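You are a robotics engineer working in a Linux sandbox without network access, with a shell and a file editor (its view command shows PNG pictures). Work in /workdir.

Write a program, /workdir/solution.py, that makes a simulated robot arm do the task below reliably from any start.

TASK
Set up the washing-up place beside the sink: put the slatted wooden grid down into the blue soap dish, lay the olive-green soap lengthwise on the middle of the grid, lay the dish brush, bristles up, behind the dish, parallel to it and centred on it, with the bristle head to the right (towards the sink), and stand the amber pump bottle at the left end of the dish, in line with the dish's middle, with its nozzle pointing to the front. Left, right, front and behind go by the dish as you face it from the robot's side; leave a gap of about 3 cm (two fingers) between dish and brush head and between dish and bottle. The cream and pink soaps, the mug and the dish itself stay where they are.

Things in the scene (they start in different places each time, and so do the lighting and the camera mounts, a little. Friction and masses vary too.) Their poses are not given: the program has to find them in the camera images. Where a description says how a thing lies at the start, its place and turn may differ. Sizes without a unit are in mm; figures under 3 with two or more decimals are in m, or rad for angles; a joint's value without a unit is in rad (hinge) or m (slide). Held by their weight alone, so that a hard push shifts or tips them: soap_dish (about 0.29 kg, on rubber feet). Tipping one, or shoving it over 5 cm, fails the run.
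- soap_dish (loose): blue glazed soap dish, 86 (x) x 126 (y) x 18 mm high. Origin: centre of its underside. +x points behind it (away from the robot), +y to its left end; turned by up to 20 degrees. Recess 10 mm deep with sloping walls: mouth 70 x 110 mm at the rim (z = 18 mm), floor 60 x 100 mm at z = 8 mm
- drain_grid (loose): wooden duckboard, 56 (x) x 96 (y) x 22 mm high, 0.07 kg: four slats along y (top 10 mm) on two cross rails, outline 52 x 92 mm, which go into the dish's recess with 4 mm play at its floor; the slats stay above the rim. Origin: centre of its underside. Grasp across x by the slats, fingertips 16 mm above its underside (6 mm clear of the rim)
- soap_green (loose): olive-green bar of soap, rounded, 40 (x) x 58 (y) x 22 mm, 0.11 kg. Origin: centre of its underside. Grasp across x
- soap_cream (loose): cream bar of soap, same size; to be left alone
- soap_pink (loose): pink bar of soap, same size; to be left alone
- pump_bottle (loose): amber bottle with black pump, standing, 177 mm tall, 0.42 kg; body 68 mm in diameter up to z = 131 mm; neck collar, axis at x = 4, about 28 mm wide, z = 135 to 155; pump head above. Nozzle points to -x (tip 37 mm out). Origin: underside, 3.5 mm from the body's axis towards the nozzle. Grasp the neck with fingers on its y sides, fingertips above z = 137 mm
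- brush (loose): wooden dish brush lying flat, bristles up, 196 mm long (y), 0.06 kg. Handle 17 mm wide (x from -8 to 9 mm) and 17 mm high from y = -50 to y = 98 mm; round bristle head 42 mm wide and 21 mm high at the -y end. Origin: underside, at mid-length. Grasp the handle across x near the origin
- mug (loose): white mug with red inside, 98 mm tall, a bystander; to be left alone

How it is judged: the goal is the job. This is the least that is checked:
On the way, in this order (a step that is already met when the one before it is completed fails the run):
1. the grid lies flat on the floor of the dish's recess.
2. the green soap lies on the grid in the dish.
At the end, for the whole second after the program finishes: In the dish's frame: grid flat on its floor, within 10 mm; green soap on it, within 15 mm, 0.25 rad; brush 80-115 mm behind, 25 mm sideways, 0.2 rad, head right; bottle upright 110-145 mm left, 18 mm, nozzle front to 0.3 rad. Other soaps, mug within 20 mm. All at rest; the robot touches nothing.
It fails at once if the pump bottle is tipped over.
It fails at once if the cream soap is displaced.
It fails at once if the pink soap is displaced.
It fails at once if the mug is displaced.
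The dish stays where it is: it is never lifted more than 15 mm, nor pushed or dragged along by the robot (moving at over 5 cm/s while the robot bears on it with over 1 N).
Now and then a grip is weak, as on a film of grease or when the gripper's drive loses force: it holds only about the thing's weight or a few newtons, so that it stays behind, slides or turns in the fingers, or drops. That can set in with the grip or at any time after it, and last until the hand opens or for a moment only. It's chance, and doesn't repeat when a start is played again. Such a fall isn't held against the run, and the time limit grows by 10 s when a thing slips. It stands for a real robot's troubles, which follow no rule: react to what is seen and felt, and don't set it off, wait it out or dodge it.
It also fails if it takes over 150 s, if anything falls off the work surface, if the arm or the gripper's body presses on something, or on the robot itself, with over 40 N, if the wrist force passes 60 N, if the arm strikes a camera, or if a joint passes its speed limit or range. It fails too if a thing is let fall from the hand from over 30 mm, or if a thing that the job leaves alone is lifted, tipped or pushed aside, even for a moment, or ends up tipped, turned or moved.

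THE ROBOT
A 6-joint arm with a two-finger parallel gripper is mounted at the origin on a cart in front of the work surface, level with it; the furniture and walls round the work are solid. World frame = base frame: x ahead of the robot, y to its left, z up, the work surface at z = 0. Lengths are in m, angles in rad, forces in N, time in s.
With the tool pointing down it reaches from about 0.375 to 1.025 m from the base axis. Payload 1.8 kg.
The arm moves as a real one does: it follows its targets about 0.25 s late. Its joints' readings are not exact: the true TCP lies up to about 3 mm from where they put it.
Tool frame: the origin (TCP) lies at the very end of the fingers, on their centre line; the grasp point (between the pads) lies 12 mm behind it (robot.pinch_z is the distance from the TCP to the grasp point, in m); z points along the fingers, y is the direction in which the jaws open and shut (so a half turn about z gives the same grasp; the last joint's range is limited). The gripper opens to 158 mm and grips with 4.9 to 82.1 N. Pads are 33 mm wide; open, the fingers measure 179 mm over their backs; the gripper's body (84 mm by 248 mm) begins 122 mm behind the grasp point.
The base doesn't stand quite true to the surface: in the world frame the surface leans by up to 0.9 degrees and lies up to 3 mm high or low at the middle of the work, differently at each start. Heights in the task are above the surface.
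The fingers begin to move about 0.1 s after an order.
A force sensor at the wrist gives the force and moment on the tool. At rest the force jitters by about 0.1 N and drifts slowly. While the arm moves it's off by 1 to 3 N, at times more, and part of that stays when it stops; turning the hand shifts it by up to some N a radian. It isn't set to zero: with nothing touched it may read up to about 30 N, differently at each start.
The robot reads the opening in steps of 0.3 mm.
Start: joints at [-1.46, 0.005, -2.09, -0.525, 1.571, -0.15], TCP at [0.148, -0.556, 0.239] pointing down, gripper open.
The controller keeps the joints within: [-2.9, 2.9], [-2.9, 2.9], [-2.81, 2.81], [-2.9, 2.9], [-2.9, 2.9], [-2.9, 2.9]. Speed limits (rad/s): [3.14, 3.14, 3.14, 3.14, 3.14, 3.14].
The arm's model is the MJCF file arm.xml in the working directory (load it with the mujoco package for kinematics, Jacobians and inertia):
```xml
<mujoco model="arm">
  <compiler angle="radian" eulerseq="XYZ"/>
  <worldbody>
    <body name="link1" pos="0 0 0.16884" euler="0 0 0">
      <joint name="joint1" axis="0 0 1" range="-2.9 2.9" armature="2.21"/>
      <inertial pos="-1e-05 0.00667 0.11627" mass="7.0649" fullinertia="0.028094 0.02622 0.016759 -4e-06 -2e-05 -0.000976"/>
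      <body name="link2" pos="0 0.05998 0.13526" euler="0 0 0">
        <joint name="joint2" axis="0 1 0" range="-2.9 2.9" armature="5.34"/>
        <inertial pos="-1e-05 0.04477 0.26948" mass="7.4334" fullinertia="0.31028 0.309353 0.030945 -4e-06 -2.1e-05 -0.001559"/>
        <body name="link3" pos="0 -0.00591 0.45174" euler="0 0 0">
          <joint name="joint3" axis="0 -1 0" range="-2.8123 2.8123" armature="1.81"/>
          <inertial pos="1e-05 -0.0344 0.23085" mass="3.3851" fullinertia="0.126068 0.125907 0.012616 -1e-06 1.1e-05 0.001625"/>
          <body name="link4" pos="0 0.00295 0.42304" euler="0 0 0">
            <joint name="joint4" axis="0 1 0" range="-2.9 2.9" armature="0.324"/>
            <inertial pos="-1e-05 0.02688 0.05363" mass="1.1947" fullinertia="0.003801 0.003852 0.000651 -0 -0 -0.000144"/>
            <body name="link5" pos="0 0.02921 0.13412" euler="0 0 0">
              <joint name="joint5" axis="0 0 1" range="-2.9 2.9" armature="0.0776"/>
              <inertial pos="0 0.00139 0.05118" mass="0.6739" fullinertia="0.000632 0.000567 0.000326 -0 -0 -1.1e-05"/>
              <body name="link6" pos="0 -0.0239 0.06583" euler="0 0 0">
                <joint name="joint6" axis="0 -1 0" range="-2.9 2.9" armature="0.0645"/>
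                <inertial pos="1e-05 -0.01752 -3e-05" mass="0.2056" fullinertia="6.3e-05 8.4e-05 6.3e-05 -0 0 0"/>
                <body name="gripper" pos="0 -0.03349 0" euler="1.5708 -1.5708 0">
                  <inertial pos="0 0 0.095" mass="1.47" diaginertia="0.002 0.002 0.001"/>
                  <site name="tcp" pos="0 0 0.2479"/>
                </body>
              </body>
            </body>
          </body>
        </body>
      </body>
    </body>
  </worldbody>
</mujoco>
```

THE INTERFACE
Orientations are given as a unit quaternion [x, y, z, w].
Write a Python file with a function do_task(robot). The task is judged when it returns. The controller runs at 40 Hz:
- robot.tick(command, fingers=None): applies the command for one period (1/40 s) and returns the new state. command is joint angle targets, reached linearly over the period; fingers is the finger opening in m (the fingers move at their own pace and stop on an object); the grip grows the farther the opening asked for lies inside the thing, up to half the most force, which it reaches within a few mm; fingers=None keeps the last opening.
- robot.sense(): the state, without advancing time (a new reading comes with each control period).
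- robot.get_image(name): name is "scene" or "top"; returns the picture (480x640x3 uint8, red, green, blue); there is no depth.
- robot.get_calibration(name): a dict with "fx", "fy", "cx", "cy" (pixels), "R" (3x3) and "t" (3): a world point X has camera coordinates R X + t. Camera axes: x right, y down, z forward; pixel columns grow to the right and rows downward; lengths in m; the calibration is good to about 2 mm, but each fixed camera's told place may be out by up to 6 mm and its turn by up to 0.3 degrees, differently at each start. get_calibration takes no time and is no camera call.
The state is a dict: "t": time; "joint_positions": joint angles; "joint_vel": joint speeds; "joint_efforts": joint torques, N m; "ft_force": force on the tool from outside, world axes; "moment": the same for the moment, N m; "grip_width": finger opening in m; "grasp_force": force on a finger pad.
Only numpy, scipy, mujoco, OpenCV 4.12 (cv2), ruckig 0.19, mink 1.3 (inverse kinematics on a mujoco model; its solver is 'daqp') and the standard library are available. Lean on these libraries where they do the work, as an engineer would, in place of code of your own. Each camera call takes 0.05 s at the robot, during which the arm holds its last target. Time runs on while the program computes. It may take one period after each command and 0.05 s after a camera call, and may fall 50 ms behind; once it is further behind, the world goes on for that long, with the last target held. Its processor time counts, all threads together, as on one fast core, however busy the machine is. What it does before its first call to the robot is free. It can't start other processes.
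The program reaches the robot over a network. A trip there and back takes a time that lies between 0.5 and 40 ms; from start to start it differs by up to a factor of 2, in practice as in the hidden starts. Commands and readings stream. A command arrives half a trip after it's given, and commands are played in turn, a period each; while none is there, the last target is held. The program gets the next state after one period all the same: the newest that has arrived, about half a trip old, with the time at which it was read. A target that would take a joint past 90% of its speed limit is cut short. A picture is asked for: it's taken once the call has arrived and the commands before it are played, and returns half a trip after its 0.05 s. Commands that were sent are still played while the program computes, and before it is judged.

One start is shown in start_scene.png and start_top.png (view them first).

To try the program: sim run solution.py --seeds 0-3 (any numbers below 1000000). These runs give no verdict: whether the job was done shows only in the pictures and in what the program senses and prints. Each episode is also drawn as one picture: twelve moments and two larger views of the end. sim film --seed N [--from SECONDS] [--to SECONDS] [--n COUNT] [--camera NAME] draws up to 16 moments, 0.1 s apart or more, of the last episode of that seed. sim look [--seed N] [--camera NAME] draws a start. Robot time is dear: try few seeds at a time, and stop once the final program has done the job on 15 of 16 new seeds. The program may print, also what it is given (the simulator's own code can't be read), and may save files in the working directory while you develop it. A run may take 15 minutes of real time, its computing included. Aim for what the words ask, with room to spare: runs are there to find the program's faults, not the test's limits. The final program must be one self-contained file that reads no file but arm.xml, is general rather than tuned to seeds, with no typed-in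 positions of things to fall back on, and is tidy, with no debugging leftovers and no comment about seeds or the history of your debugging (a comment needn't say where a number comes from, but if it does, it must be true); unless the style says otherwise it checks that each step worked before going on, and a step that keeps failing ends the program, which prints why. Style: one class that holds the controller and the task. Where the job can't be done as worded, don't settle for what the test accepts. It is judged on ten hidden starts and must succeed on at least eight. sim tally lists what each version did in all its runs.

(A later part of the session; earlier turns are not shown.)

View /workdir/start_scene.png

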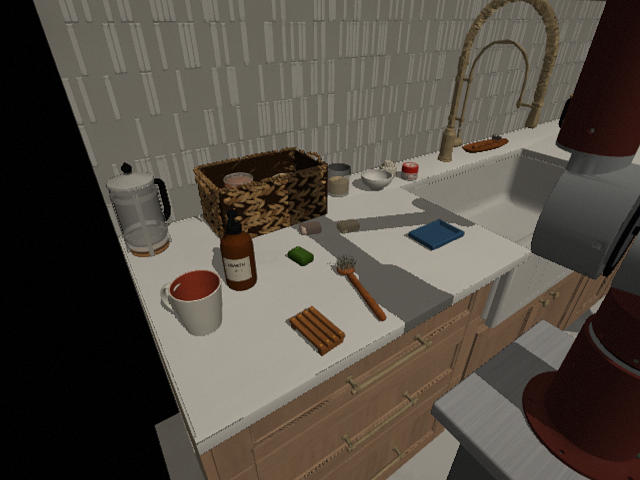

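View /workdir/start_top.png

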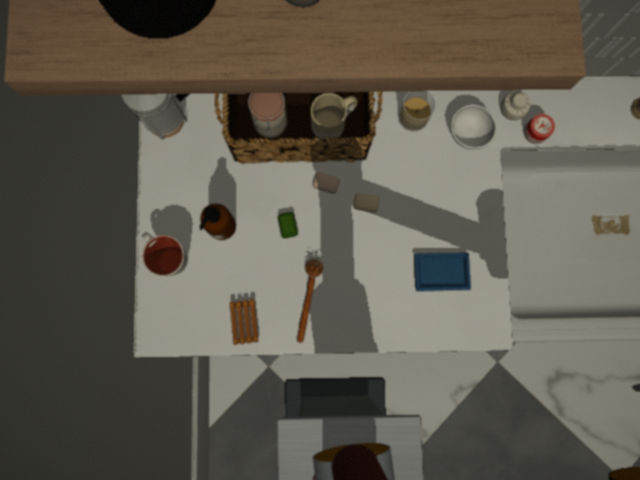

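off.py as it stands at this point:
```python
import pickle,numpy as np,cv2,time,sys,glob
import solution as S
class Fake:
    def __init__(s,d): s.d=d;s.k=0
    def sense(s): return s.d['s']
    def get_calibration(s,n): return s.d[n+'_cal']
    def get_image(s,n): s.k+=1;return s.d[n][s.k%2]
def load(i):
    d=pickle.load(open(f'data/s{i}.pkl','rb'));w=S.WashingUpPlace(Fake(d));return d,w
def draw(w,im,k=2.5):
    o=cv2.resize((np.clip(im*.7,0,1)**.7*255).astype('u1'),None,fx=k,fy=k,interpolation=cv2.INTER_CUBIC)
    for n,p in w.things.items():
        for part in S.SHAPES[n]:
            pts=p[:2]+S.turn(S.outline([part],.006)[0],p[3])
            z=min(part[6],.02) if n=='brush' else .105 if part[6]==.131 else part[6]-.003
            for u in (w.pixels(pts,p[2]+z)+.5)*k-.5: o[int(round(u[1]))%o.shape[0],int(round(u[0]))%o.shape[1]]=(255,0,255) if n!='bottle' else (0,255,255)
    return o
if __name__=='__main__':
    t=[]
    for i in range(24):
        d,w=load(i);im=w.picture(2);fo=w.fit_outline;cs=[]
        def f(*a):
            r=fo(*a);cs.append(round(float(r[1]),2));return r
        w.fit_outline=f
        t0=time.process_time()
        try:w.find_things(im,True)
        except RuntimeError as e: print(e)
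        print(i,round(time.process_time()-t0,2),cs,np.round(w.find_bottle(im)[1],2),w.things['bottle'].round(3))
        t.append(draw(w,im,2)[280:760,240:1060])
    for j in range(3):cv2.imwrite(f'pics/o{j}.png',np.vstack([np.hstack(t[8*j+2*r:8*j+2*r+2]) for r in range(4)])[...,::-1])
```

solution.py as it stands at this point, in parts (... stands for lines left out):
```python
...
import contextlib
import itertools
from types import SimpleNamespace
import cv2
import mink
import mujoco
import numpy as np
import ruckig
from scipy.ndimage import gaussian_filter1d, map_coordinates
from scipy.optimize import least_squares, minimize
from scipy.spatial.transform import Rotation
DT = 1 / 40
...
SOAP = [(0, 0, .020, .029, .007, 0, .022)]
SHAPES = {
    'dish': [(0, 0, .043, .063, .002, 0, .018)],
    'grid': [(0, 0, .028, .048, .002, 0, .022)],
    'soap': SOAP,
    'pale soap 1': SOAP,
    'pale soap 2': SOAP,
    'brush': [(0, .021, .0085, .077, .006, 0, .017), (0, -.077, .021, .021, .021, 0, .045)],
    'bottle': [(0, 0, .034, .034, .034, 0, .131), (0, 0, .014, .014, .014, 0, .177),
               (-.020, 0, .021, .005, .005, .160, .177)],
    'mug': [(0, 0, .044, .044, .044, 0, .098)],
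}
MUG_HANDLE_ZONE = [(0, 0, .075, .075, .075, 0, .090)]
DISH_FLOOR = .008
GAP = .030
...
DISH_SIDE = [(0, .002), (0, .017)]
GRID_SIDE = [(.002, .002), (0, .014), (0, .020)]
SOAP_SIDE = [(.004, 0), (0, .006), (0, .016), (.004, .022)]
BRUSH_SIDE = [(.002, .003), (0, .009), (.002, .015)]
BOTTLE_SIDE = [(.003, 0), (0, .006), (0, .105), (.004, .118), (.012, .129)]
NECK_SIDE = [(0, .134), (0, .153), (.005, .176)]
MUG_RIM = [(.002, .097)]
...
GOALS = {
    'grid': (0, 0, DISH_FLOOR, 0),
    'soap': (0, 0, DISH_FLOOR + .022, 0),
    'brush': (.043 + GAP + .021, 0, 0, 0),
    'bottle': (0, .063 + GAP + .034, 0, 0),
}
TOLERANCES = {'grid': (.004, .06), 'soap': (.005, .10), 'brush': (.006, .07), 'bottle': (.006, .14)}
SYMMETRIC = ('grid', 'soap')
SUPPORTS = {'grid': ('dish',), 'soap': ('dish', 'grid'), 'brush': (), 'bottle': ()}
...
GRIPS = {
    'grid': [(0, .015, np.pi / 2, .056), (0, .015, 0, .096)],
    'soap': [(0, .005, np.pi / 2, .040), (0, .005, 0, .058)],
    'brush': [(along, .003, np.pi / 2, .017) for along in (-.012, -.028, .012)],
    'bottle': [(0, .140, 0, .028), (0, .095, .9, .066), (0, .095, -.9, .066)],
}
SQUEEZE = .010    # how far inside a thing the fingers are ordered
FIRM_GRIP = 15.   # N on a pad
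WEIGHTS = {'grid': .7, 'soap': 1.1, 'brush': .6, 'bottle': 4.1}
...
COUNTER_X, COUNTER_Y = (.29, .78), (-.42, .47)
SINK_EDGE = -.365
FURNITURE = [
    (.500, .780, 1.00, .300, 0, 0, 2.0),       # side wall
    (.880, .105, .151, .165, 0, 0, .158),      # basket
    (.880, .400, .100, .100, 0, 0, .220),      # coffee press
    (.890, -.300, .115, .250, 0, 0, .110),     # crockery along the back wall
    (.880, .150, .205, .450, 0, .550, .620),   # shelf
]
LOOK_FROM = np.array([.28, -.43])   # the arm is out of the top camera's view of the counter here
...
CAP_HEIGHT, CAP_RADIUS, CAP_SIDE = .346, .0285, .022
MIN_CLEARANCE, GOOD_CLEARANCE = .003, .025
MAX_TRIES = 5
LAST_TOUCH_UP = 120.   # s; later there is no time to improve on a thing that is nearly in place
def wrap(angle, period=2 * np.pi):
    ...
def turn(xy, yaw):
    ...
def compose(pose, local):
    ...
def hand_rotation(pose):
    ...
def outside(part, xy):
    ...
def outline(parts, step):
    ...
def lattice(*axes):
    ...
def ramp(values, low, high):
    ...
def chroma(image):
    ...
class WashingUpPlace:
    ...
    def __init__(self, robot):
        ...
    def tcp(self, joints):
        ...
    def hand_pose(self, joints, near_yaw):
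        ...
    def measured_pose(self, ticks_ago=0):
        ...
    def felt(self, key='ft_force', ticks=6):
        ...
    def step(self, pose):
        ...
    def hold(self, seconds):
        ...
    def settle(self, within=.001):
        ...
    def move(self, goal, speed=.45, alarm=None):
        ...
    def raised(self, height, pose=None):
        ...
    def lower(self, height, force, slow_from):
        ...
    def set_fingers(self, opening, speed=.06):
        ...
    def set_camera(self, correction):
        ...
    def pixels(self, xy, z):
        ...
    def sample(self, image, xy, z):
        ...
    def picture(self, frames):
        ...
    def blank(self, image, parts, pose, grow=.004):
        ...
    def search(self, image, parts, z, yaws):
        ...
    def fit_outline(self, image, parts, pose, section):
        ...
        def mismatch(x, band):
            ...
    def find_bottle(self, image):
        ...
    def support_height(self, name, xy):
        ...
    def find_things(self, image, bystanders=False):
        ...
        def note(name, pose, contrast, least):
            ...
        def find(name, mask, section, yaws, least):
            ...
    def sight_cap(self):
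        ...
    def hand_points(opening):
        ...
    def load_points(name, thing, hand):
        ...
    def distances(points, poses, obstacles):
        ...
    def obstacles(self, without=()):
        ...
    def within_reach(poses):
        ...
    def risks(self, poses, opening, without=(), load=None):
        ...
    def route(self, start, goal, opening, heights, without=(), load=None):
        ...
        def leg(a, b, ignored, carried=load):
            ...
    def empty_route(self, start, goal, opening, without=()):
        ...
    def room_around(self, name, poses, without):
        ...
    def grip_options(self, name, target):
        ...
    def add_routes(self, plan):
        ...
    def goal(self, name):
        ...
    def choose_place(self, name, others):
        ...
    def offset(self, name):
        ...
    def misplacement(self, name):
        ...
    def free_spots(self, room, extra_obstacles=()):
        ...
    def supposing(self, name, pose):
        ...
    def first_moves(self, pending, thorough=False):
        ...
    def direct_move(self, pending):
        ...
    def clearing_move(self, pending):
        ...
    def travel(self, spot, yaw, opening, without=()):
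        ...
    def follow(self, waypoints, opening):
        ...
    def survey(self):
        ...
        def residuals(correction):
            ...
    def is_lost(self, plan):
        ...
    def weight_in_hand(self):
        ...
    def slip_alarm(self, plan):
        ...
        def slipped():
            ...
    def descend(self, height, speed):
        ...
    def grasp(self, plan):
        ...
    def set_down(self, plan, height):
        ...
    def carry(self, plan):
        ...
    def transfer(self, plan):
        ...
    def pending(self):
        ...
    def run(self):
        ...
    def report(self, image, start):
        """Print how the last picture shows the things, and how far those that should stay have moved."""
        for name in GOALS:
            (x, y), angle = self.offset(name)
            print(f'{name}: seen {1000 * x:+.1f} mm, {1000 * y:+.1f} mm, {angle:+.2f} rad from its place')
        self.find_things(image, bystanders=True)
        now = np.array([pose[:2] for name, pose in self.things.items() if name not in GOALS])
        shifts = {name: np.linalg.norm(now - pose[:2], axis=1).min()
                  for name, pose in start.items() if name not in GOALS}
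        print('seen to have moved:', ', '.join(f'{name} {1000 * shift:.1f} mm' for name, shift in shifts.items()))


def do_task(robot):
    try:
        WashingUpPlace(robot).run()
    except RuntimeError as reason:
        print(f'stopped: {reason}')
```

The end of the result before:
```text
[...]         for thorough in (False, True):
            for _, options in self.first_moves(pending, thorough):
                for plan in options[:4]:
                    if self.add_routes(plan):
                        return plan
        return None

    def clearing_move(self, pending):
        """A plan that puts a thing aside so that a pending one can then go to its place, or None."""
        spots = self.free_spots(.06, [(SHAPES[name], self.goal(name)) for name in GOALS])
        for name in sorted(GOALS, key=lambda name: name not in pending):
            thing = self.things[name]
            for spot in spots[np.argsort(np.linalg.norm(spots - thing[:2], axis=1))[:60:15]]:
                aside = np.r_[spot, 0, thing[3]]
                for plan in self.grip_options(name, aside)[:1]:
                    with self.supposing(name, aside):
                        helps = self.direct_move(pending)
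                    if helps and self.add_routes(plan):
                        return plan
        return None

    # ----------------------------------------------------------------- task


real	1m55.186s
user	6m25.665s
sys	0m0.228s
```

```bash
cd /workdir && sim run solution.py --seeds 2004
```

```text
seed 2004: ran (94.39 s, 4.21 s of it while the program computed)
  peaks (forces smoothed over 0.04 s; joint_speed as a share of its limit): {'wrist_N': 21.66, 'joint_speed': 0.6}
  printed:
    grid: seen +0.9 mm, +1.5 mm, +0.01 rad from its place
    soap: seen +0.8 mm, +0.0 mm, +0.01 rad from its place
    brush: seen +1.1 mm, +0.5 mm, +0.01 rad from its place
    bottle: seen +0.6 mm, +1.7 mm, -0.01 rad from its place
    seen to have moved: mug 0.1 mm, dish 0.0 mm, pale soap 1 0.1 mm, pale soap 2 0.1 mm
seed 2004 drawn, picture: /workdir/pics/film_54_2004.png
1 run
```

View /workdir/pics/film_54_2004.png

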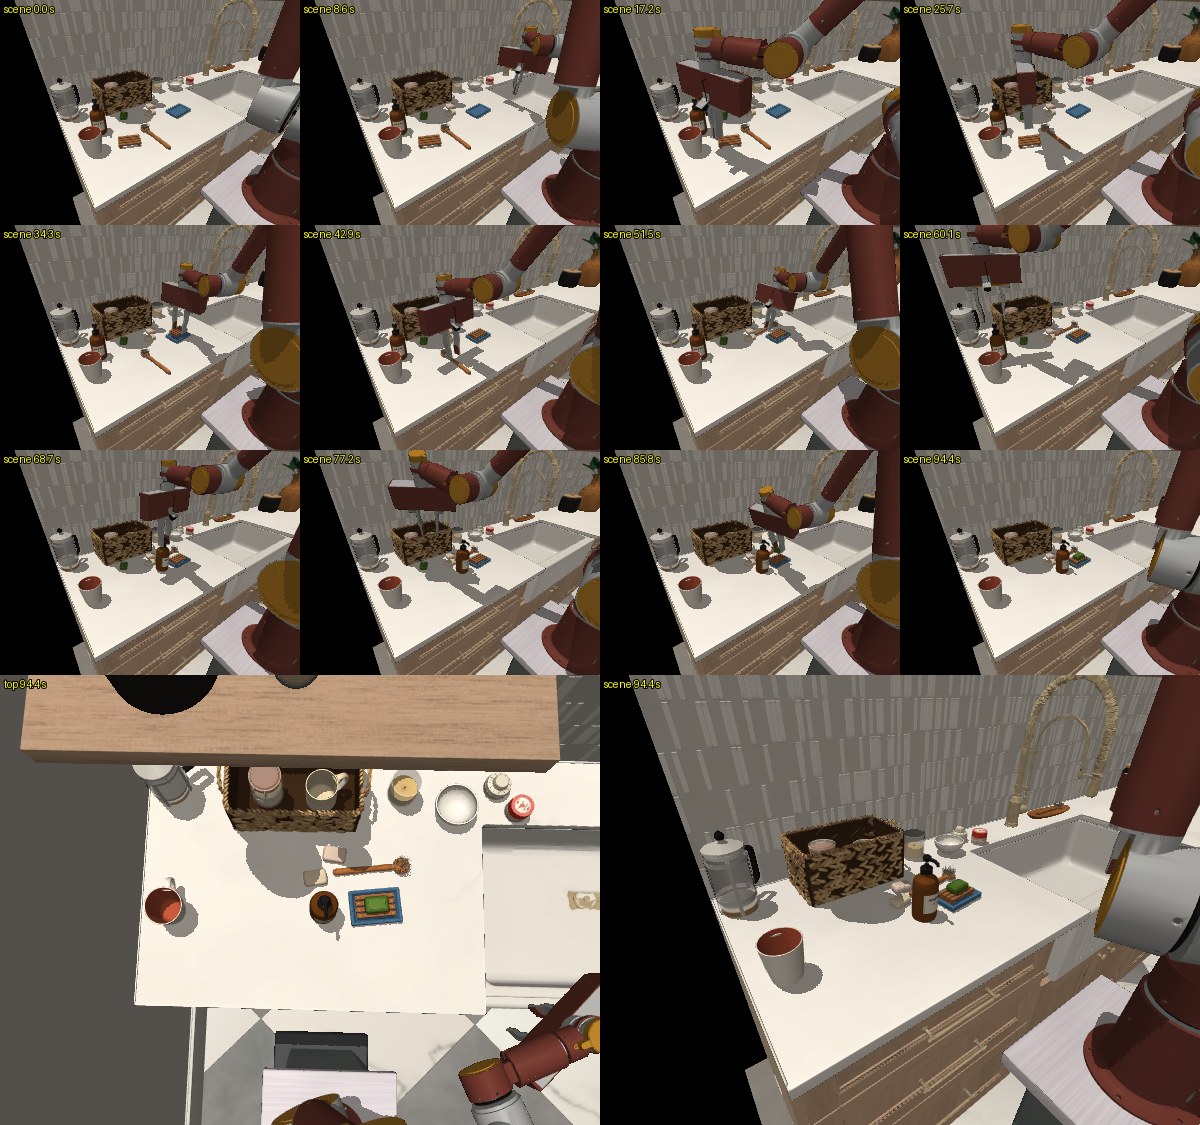

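```bash
cd /workdir && sim run solution.py --seeds 3000-3003
```

```text
seed 3000: ran (94.33 s, 4.1 s of it while the program computed)
  peaks (forces smoothed over 0.04 s; joint_speed as a share of its limit): {'wrist_N': 17.97, 'joint_speed': 0.52}
  printed:
    the bottle cannot go where asked, as something that has to stay is in the way: it goes -20 mm behind, -20 mm left and +0.00 rad turned from there
    grid: seen +0.7 mm, -1.0 mm, -0.00 rad from its place
    soap: seen +1.1 mm, +1.2 mm, +0.01 rad from its place
    brush: seen -1.1 mm, +0.2 mm, +0.01 rad from its place
    bottle: seen +3.6 mm, +3.1 mm, +0.01 rad from its place
    seen to have moved: mug 0.2 mm, dish 0.0 mm, pale soap 1 0.1 mm, pale soap 2 17.8 mm
seed 3001: ran (91.89 s, 4.03 s of it while the program computed)
  peaks (forces smoothed over 0.04 s; joint_speed as a share of its limit): {'wrist_N': 22.91, 'joint_speed': 0.36}
  printed:
    the brush cannot go where asked, as something that has to stay is in the way: it goes -2 mm behind, +0 mm left and +0.00 rad turned from there
    grid: seen +1.0 mm, -1.0 mm, +0.00 rad from its place
    soap: seen +0.2 mm, -0.9 mm, -0.00 rad from its place
    brush: seen +0.6 mm, -0.8 mm, +0.01 rad from its place
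    bottle: seen +0.7 mm, +1.1 mm, +0.03 rad from its place
    seen to have moved: mug 0.0 mm, dish 0.0 mm, pale soap 1 0.1 mm, pale soap 2 0.1 mm
seed 3002: ran (90.27 s, 3.41 s of it while the program computed)
  peaks (forces smoothed over 0.04 s; joint_speed as a share of its limit): {'wrist_N': 20.32, 'joint_speed': 0.59}
  printed:
    grid: seen +1.1 mm, -0.7 mm, -0.00 rad from its place
    soap: seen +2.1 mm, -0.4 mm, -0.01 rad from its place
    brush: seen +0.8 mm, -0.2 mm, +0.01 rad from its place
    bottle: seen +0.9 mm, +1.8 mm, +0.03 rad from its place
    seen to have moved: mug 0.1 mm, dish 0.1 mm, pale soap 1 0.1 mm, pale soap 2 0.1 mm
seed 3003: ran (87.92 s, 3.58 s of it while the program computed)
  peaks (forces smoothed over 0.04 s; joint_speed as a share of its limit): {'wrist_N': 18.33, 'joint_speed': 0.47}
  printed:
    grid: seen +0.1 mm, -0.4 mm, -0.01 rad from its place
    soap: seen +1.0 mm, -1.5 mm, +0.01 rad from its place
    brush: seen -0.5 mm, -0.6 mm, +0.01 rad from its place
    bottle: seen +5.8 mm, +1.4 mm, +0.03 rad from its place
    seen to have moved: mug 0.0 mm, dish 0.1 mm, pale soap 1 0.1 mm, pale soap 2 0.1 mm
seed 3000 drawn, picture: /workdir/pics/film_58_3000.png
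seed 3001 drawn, picture: /workdir/pics/film_58_3001.png
seed 3002 drawn, picture: /workdir/pics/film_58_3002.png
seed 3003 drawn, picture: /workdir/pics/film_58_3003.png
4 run
```

View /workdir/pics/film_58_3000.png

```bash
cd /workdir && sim tally | tail -1; sim film --seed 3000 --camera top --n 4
```

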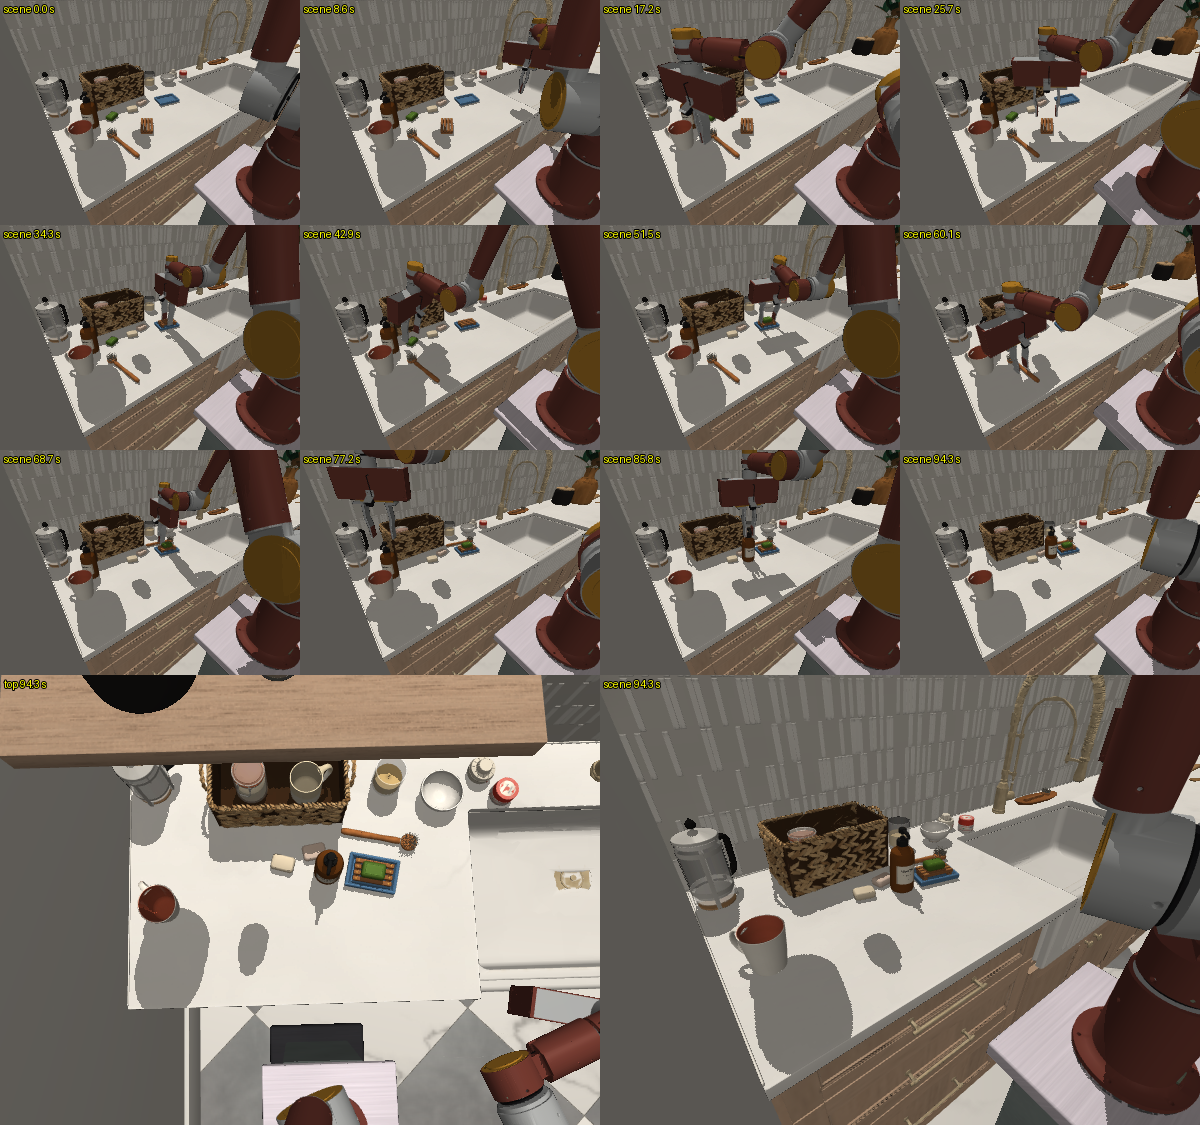

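```text
version 12, solution.py as it stands: 5 runs, on seeds 2004,3000-3003; peak wrist force 23 N, highest fall 0 mm, largest shift of a thing to be left alone 0 mm
picture: /workdir/pics/part_4_3000.png
```

View /workdir/pics/part_4_3000.png

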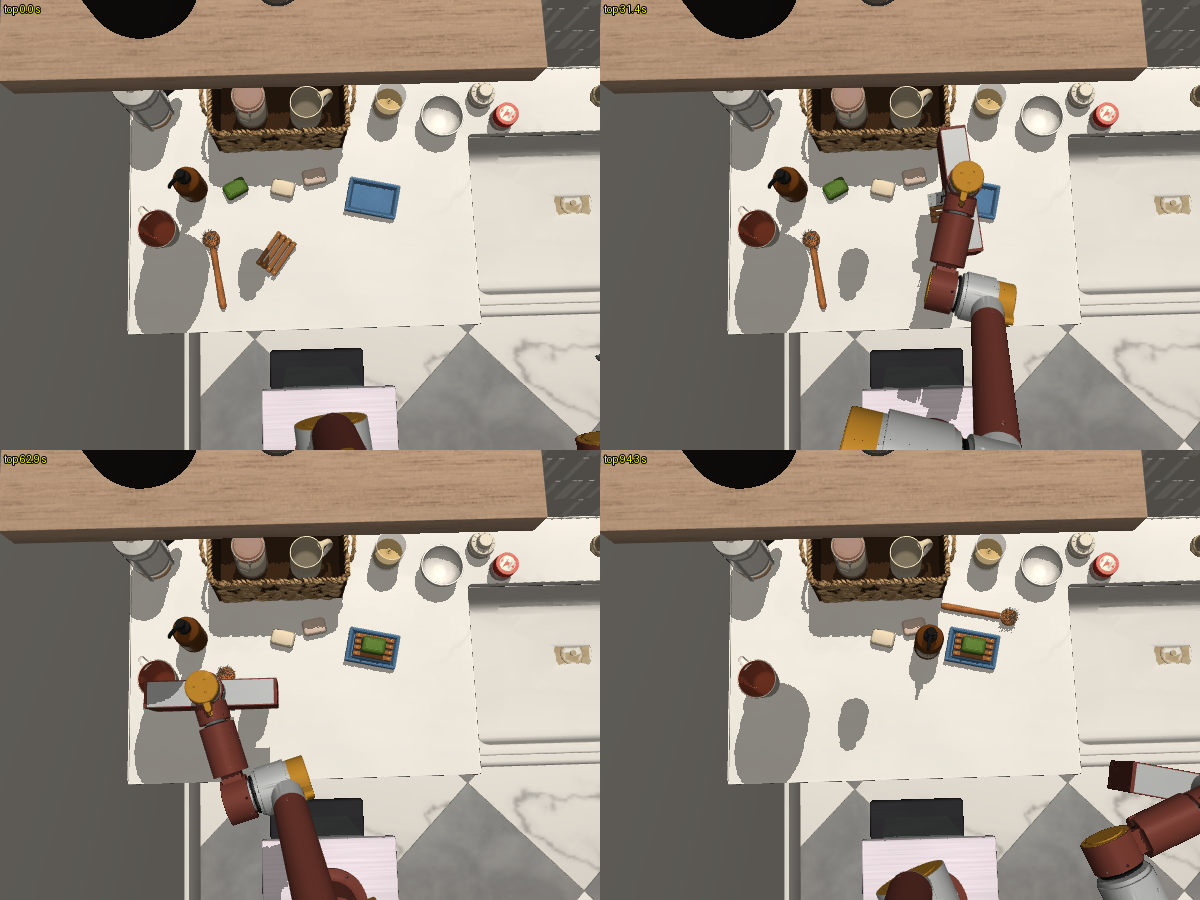

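```bash
cd /workdir && python - <<'E'
s=open('solution.py').read()
old=s[s.index("        shifts = {name: np.linalg.norm(now - pose[:2], axis=1).min()"):s.index("\n\ndef do_task")]
new='''        in_view = np.ones(image.shape[:2], np.float32)
        for name in ('bottle', 'brush'):
            self.blank(in_view, SHAPES[name], self.things[name], .008)
        for name, pose in start.items():
            if name not in GOALS:
                rim = pose[:2] + turn(outline(SHAPES[name], .005)[0], pose[3])
                if self.sample(in_view, rim, .02).mean() < .95:
                    print(f'{name}: too much covered to tell whether it has moved')
                else:
                    print(f'{name}: seen {1000 * np.linalg.norm(now - pose[:2], axis=1).min():.1f} mm from its start')
'''
open('solution.py','w').write(s.replace(old,new))
E
tail -32 solution.py; awk 'length>120' solution.py; python - <<'E'
from off import *
d,w=load(3);im=w.picture(2);w.find_things(im,True);w.report(im,dict(w.things))
E
sim run solution.py --seeds 3004-3007
```

```text
            if tries[plan.name] > MAX_TRIES:
                raise RuntimeError(f'the {plan.name} is not in its place after {MAX_TRIES} tries')
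            self.transfer(plan)
            self.hold(.4)
            image = self.picture(2)
            self.find_things(image)
        self.report(image, start)

    def report(self, image, start):
        """Print how the last picture shows the things, and how far those that should stay have moved."""
        for name in GOALS:
            (x, y), angle = self.offset(name)
            print(f'{name}: seen {1000 * x:+.1f} mm, {1000 * y:+.1f} mm, {angle:+.2f} rad from its place')
        self.find_things(image, bystanders=True)
        now = np.array([pose[:2] for name, pose in self.things.items() if name not in GOALS])
        in_view = np.ones(image.shape[:2], np.float32)
        for name in ('bottle', 'brush'):
            self.blank(in_view, SHAPES[name], self.things[name], .008)
        for name, pose in start.items():
            if name not in GOALS:
                rim = pose[:2] + turn(outline(SHAPES[name], .005)[0], pose[3])
                if self.sample(in_view, rim, .02).mean() < .95:
                    print(f'{name}: too much covered to tell whether it has moved')
                else:
                    print(f'{name}: seen {1000 * np.linalg.norm(now - pose[:2], axis=1).min():.1f} mm from its start')


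def do_task(robot):
    try:
        WashingUpPlace(robot).run()
    except RuntimeError as reason:
        print(f'stopped: {reason}')
grid: seen +210.4 mm, +488.7 mm, +0.57 rad from its place
soap: seen +251.0 mm, +263.7 mm, +0.88 rad from its place
brush: seen -87.2 mm, +135.3 mm, +1.52 rad from its place
bottle: seen +106.7 mm, +256.4 mm, -0.42 rad from its place
mug: seen 0.0 mm from its start
dish: seen 0.0 mm from its start
pale soap 1: seen 0.0 mm from its start
pale soap 2: seen 0.0 mm from its start
seed 3004: ran (88.37 s, 3.77 s of it while the program computed)
  peaks (forces smoothed over 0.04 s; joint_speed as a share of its limit): {'wrist_N': 21.1, 'joint_speed': 0.61}
  printed:
    grid: seen +2.2 mm, +0.2 mm, -0.01 rad from its place
    soap: seen +2.1 mm, -1.0 mm, -0.00 rad from its place
    brush: seen +1.8 mm, +0.6 mm, +0.01 rad from its place
    bottle: seen +0.3 mm, +1.7 mm, -0.01 rad from its place
    mug: seen 0.1 mm from its start
    dish: seen 0.1 mm from its start
    pale soap 1: seen 0.1 mm from its start
    pale soap 2: seen 0.1 mm from its start
seed 3005: ran (90.76 s, 4.01 s of it while the program computed)
  peaks (forces smoothed over 0.04 s; joint_speed as a share of its limit): {'wrist_N': 22.27, 'joint_speed': 0.56}
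  printed:
    grid: seen +1.7 mm, +0.2 mm, +0.01 rad from its place
    soap: seen +0.9 mm, -0.5 mm, -0.00 rad from its place
    brush: seen +2.1 mm, -0.6 mm, +0.00 rad from its place
    bottle: seen +2.7 mm, +0.5 mm, +0.01 rad from its place
    mug: seen 0.2 mm from its start
    dish: seen 0.0 mm from its start
    pale soap 1: seen 0.1 mm from its start
    pale soap 2: seen 0.1 mm from its start
seed 3006: ran (94.27 s, 3.59 s of it while the program computed)
  peaks (forces smoothed over 0.04 s; joint_speed as a share of its limit): {'wrist_N': 21.09, 'joint_speed': 0.44}
  printed:
    grid: seen +1.1 mm, -0.1 mm, -0.00 rad from its place
    soap: seen +0.6 mm, +0.1 mm, +0.01 rad from its place
    brush: seen +0.4 mm, -0.2 mm, +0.01 rad from its place
    bottle: seen +2.5 mm, +1.3 mm, +0.01 rad from its place
    mug: seen 0.0 mm from its start
    dish: seen 0.1 mm from its start
    pale soap 1: seen 0.0 mm from its start
    pale soap 2: seen 0.1 mm from its start
seed 3007: ran (90.43 s, 3.53 s of it while the program computed)
  peaks (forces smoothed over 0.04 s; joint_speed as a share of its limit): {'wrist_N': 20.12, 'joint_speed': 0.55}
  printed:
    grid: seen +1.7 mm, +0.5 mm, -0.00 rad from its place
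    soap: seen +1.1 mm, -0.3 mm, +0.01 rad from its place
    brush: seen +0.6 mm, +1.2 mm, +0.00 rad from its place
    bottle: seen +0.4 mm, +0.7 mm, +0.02 rad from its place
    mug: seen 0.0 mm from its start
    dish: seen 0.0 mm from its start
    pale soap 1: seen 0.0 mm from its start
    pale soap 2: seen 0.0 mm from its start
seed 3004 drawn, picture: /workdir/pics/film_62_3004.png
seed 3005 drawn, picture: /workdir/pics/film_62_3005.png
seed 3006 drawn, picture: /workdir/pics/film_62_3006.png
seed 3007 drawn, picture: /workdir/pics/film_62_3007.png
4 run
```

```bash
cd /workdir && sim run solution.py --seeds 3008-3011 | grep -v "seen 0.[0-4] mm from its start"
```

```text
seed 3008: ran (117.34 s, 4.08 s of it while the program computed)
  peaks (forces smoothed over 0.04 s; joint_speed as a share of its limit): {'wrist_N': 20.94, 'joint_speed': 0.56}
  printed:
    grid: it slipped on the way
    bottle: the grip is weak
    grid: seen +1.4 mm, -0.1 mm, -0.00 rad from its place
    soap: seen +2.3 mm, -0.2 mm, +0.01 rad from its place
    brush: seen +1.7 mm, +0.0 mm, +0.00 rad from its place
    bottle: seen +1.2 mm, +0.8 mm, -0.03 rad from its place
    dish: too much covered to tell whether it has moved
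seed 3009: ran (92.02 s, 4.1 s of it while the program computed)
  peaks (forces smoothed over 0.04 s; joint_speed as a share of its limit): {'wrist_N': 24.9, 'joint_speed': 0.63}
  printed:
    grid: seen +0.7 mm, +0.8 mm, +0.00 rad from its place
    soap: seen +0.9 mm, -0.3 mm, -0.01 rad from its place
    brush: seen +1.0 mm, -0.1 mm, +0.01 rad from its place
    bottle: seen -0.5 mm, +0.7 mm, +0.01 rad from its place
seed 3010: ran (92.02 s, 3.6 s of it while the program computed)
  peaks (forces smoothed over 0.04 s; joint_speed as a share of its limit): {'wrist_N': 21.79, 'joint_speed': 0.56}
  printed:
    grid: seen -1.0 mm, +0.5 mm, +0.00 rad from its place
    soap: seen +1.7 mm, +0.2 mm, -0.01 rad from its place
    brush: seen -0.8 mm, -0.7 mm, +0.01 rad from its place
    bottle: seen +0.4 mm, +0.9 mm, +0.02 rad from its place
seed 3011: ran (91.96 s, 3.55 s of it while the program computed)
  peaks (forces smoothed over 0.04 s; joint_speed as a share of its limit): {'wrist_N': 23.41, 'joint_speed': 0.57}
  printed:
    grid: seen +0.2 mm, +0.8 mm, +0.00 rad from its place
    soap: seen +0.1 mm, -0.3 mm, -0.02 rad from its place
    brush: seen +0.0 mm, -0.6 mm, +0.00 rad from its place
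    bottle: seen +2.5 mm, +2.8 mm, +0.05 rad from its place
seed 3008 drawn, picture: /workdir/pics/film_66_3008.png
seed 3009 drawn, picture: /workdir/pics/film_66_3009.png
seed 3010 drawn, picture: /workdir/pics/film_66_3010.png
seed 3011 drawn, picture: /workdir/pics/film_66_3011.png
4 run
```

View /workdir/pics/film_66_3008.png

```bash
cd /workdir && sim tally | tail -1
```

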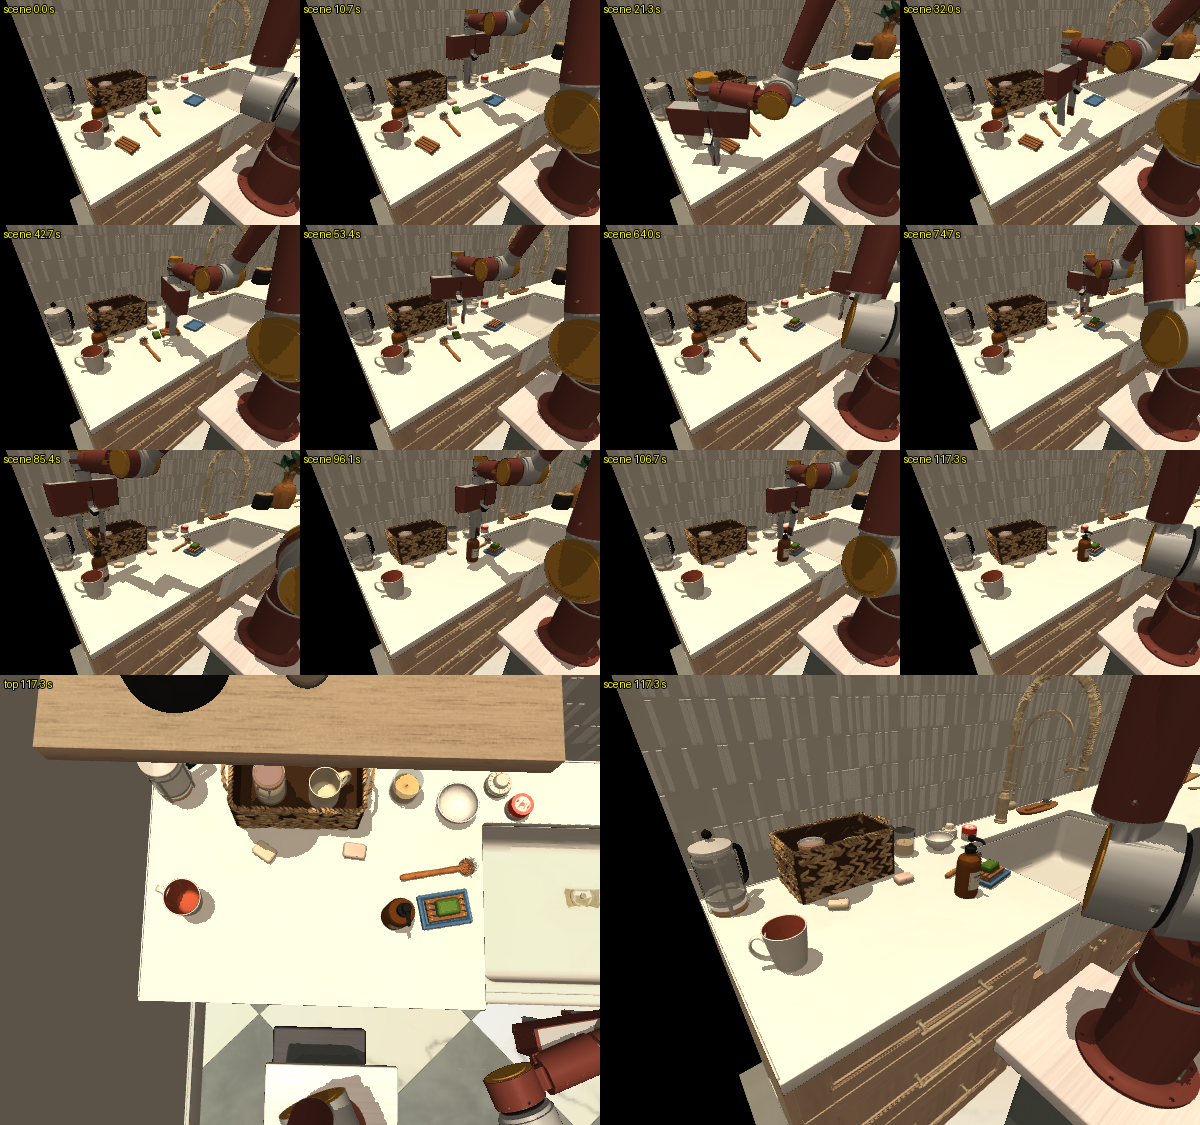

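```text
version 13, solution.py as it stands: 8 runs, on seeds 3004-3011; peak wrist force 25 N, highest fall 32 mm, largest shift of a thing to be left alone 0 mm
```

```bash
cd /workdir && sim film --seed 3008 --from 27.5 --to 32 --n 16
```

```text
picture: /workdir/pics/part_5_3008.png
```

View /workdir/pics/part_5_3008.png

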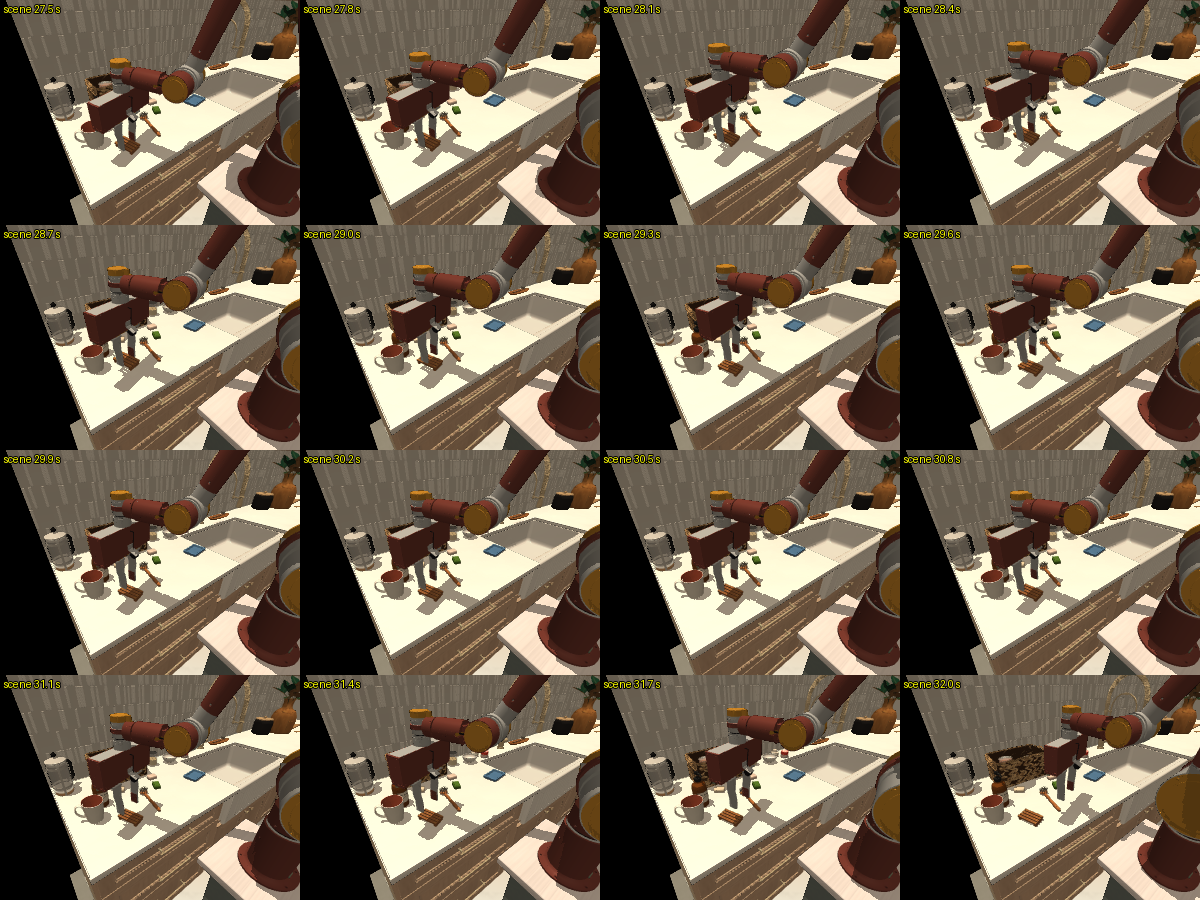

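```bash
cd /workdir && sim run solution.py --seeds 3012-3015 | grep -v "seen 0.[0-4] mm from its start"; sim tally | tail -1
```

```text
seed 3012: ran (89.9 s, 3.84 s of it while the program computed)
  peaks (forces smoothed over 0.04 s; joint_speed as a share of its limit): {'wrist_N': 22.7, 'joint_speed': 0.49}
  printed:
    grid: seen +1.9 mm, -0.6 mm, +0.00 rad from its place
    soap: seen +1.6 mm, -0.0 mm, -0.01 rad from its place
    brush: seen +1.4 mm, +0.9 mm, +0.01 rad from its place
    bottle: seen +4.7 mm, +1.2 mm, +0.01 rad from its place
seed 3013: ran (93.33 s, 4.2 s of it while the program computed)
  peaks (forces smoothed over 0.04 s; joint_speed as a share of its limit): {'wrist_N': 18.32, 'joint_speed': 0.58}
  printed:
    grid: seen +1.1 mm, +2.0 mm, +0.00 rad from its place
    soap: seen +1.0 mm, -0.7 mm, +0.00 rad from its place
    brush: seen -0.4 mm, +2.1 mm, +0.00 rad from its place
    bottle: seen +0.1 mm, +2.6 mm, +0.04 rad from its place
seed 3014: ran (89.54 s, 3.23 s of it while the program computed)
  peaks (forces smoothed over 0.04 s; joint_speed as a share of its limit): {'wrist_N': 20.74, 'joint_speed': 0.42}
  printed:
    grid: seen +1.1 mm, -0.6 mm, +0.00 rad from its place
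    soap: seen +0.9 mm, +0.2 mm, +0.00 rad from its place
    brush: seen +1.3 mm, -0.3 mm, +0.01 rad from its place
    bottle: seen +1.0 mm, +1.6 mm, +0.04 rad from its place
seed 3015: ran (93.7 s, 3.94 s of it while the program computed)
  peaks (forces smoothed over 0.04 s; joint_speed as a share of its limit): {'wrist_N': 22.91, 'joint_speed': 0.53}
  printed:
    grid: seen +1.8 mm, +0.5 mm, -0.00 rad from its place
    soap: seen +0.4 mm, +0.3 mm, +0.00 rad from its place
    brush: seen +0.0 mm, +1.6 mm, +0.00 rad from its place
    bottle: seen +2.5 mm, +0.8 mm, +0.00 rad from its place
seed 3012 drawn, picture: /workdir/pics/film_70_3012.png
seed 3013 drawn, picture: /workdir/pics/film_70_3013.png
seed 3014 drawn, picture: /workdir/pics/film_70_3014.png
seed 3015 drawn, picture: /workdir/pics/film_70_3015.png
4 run
version 13, solution.py as it stands: 12 runs, on seeds 3004-3015; peak wrist force 25 N, highest fall 32 mm, largest shift of a thing to be left alone 0 mm
```

```bash
cd /workdir && sim run solution.py --seeds 3016-3019 | grep -v "seen 0.[0-4] mm from its start"; sim tally | tail -1
python - <<'E'
import cv2,glob,numpy as np
t=[]
for s in range(3004,3020):
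    im=cv2.imread(sorted(glob.glob(f'pics/film_*_{s}.png'))[-1])[800:980,260:500]
    im=cv2.resize(im,None,fx=1.7,fy=1.7,interpolation=cv2.INTER_CUBIC);cv2.putText(im,str(s),(5,295),0,.7,(0,0,255),2);t.append(im)
cv2.imwrite('pics/ends.png',np.vstack([np.hstack(t[4*r:4*r+4]) for r in range(4)]))
E
```

View /workdir/pics/ends.png

```text
seed 3016: ran (92.07 s, 3.68 s of it while the program computed)
  peaks (forces smoothed over 0.04 s; joint_speed as a share of its limit): {'wrist_N': 21.09, 'joint_speed': 0.6}
  printed:
    grid: seen +1.2 mm, -2.0 mm, +0.01 rad from its place
    soap: seen +0.8 mm, -1.1 mm, -0.01 rad from its place
    brush: seen +0.5 mm, -0.9 mm, +0.00 rad from its place
    bottle: seen +2.8 mm, +0.6 mm, -0.03 rad from its place
seed 3017: ran (98.52 s, 4.73 s of it while the program computed)
  peaks (forces smoothed over 0.04 s; joint_speed as a share of its limit): {'wrist_N': 22.62, 'joint_speed': 0.6}
  printed:
    grid: the grip is weak
    grid: seen +2.4 mm, +1.1 mm, +0.00 rad from its place
    soap: seen -0.2 mm, +0.8 mm, -0.00 rad from its place
    brush: seen +0.8 mm, +0.7 mm, +0.01 rad from its place
    bottle: seen +3.7 mm, +1.2 mm, -0.02 rad from its place
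seed 3018: ran (109.87 s, 3.93 s of it while the program computed)
  peaks (forces smoothed over 0.04 s; joint_speed as a share of its limit): {'wrist_N': 21.28, 'joint_speed': 0.59}
  printed:
    brush: the grip is weak
    bottle: the grip is weak
    grid: seen +0.8 mm, +0.3 mm, +0.00 rad from its place
    soap: seen -0.1 mm, -1.0 mm, +0.02 rad from its place
    brush: seen -0.6 mm, +1.0 mm, +0.01 rad from its place
    bottle: seen +0.2 mm, +1.1 mm, +0.00 rad from its place
    dish: too much covered to tell whether it has moved
seed 3019: ran (90.01 s, 3.77 s of it while the program computed)
  peaks (forces smoothed over 0.04 s; joint_speed as a share of its limit): {'wrist_N': 19.31, 'joint_speed': 0.57}
  printed:
    grid: seen +2.0 mm, -0.3 mm, -0.00 rad from its place
    soap: seen +0.9 mm, +2.0 mm, +0.01 rad from its place
    brush: seen +0.3 mm, +1.3 mm, +0.01 rad from its place
    bottle: seen +1.1 mm, +2.1 mm, +0.05 rad from its place
seed 3016 drawn, picture: /workdir/pics/film_74_3016.png
seed 3017 drawn, picture: /workdir/pics/film_74_3017.png
seed 3018 drawn, picture: /workdir/pics/film_74_3018.png
seed 3019 drawn, picture: /workdir/pics/film_74_3019.png
4 run
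version 13, solution.py as it stands: 16 runs, on seeds 3004-3019; peak wrist force 25 N, highest fall 32 mm, largest shift of a thing to be left alone 0 mm
```

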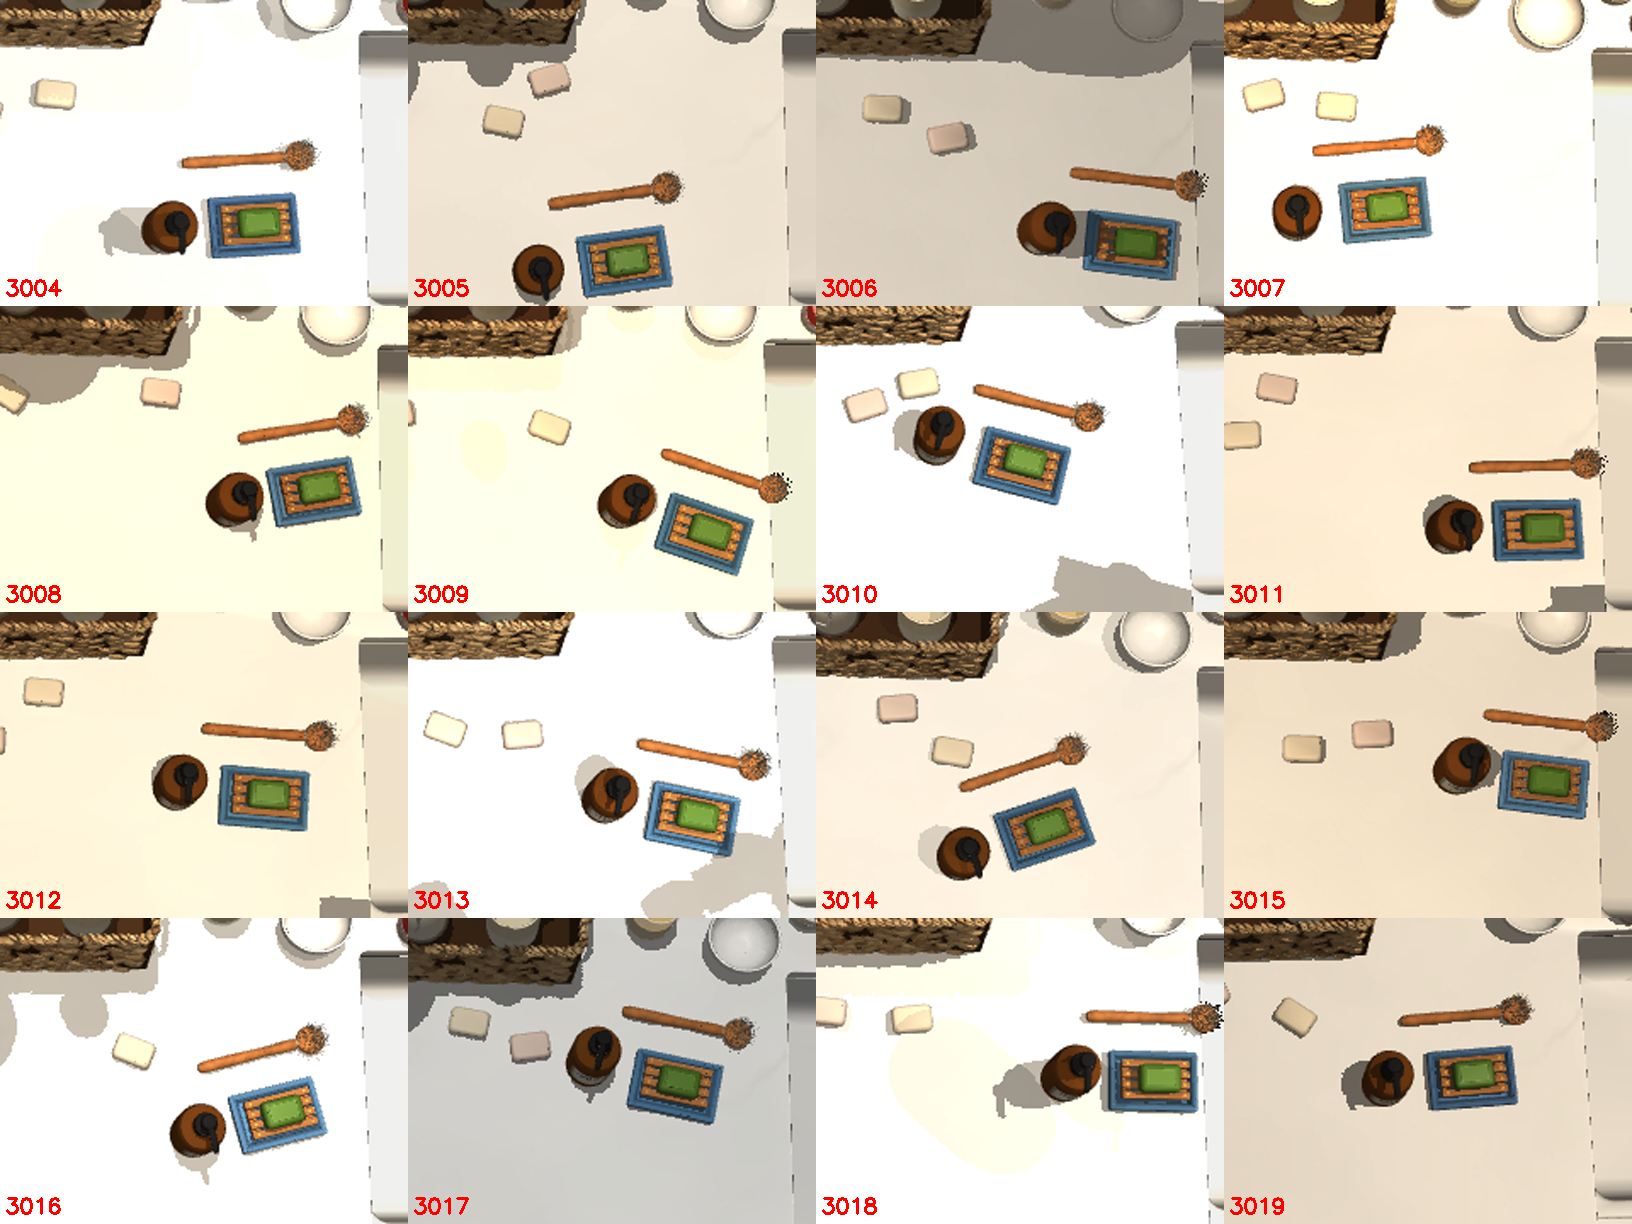

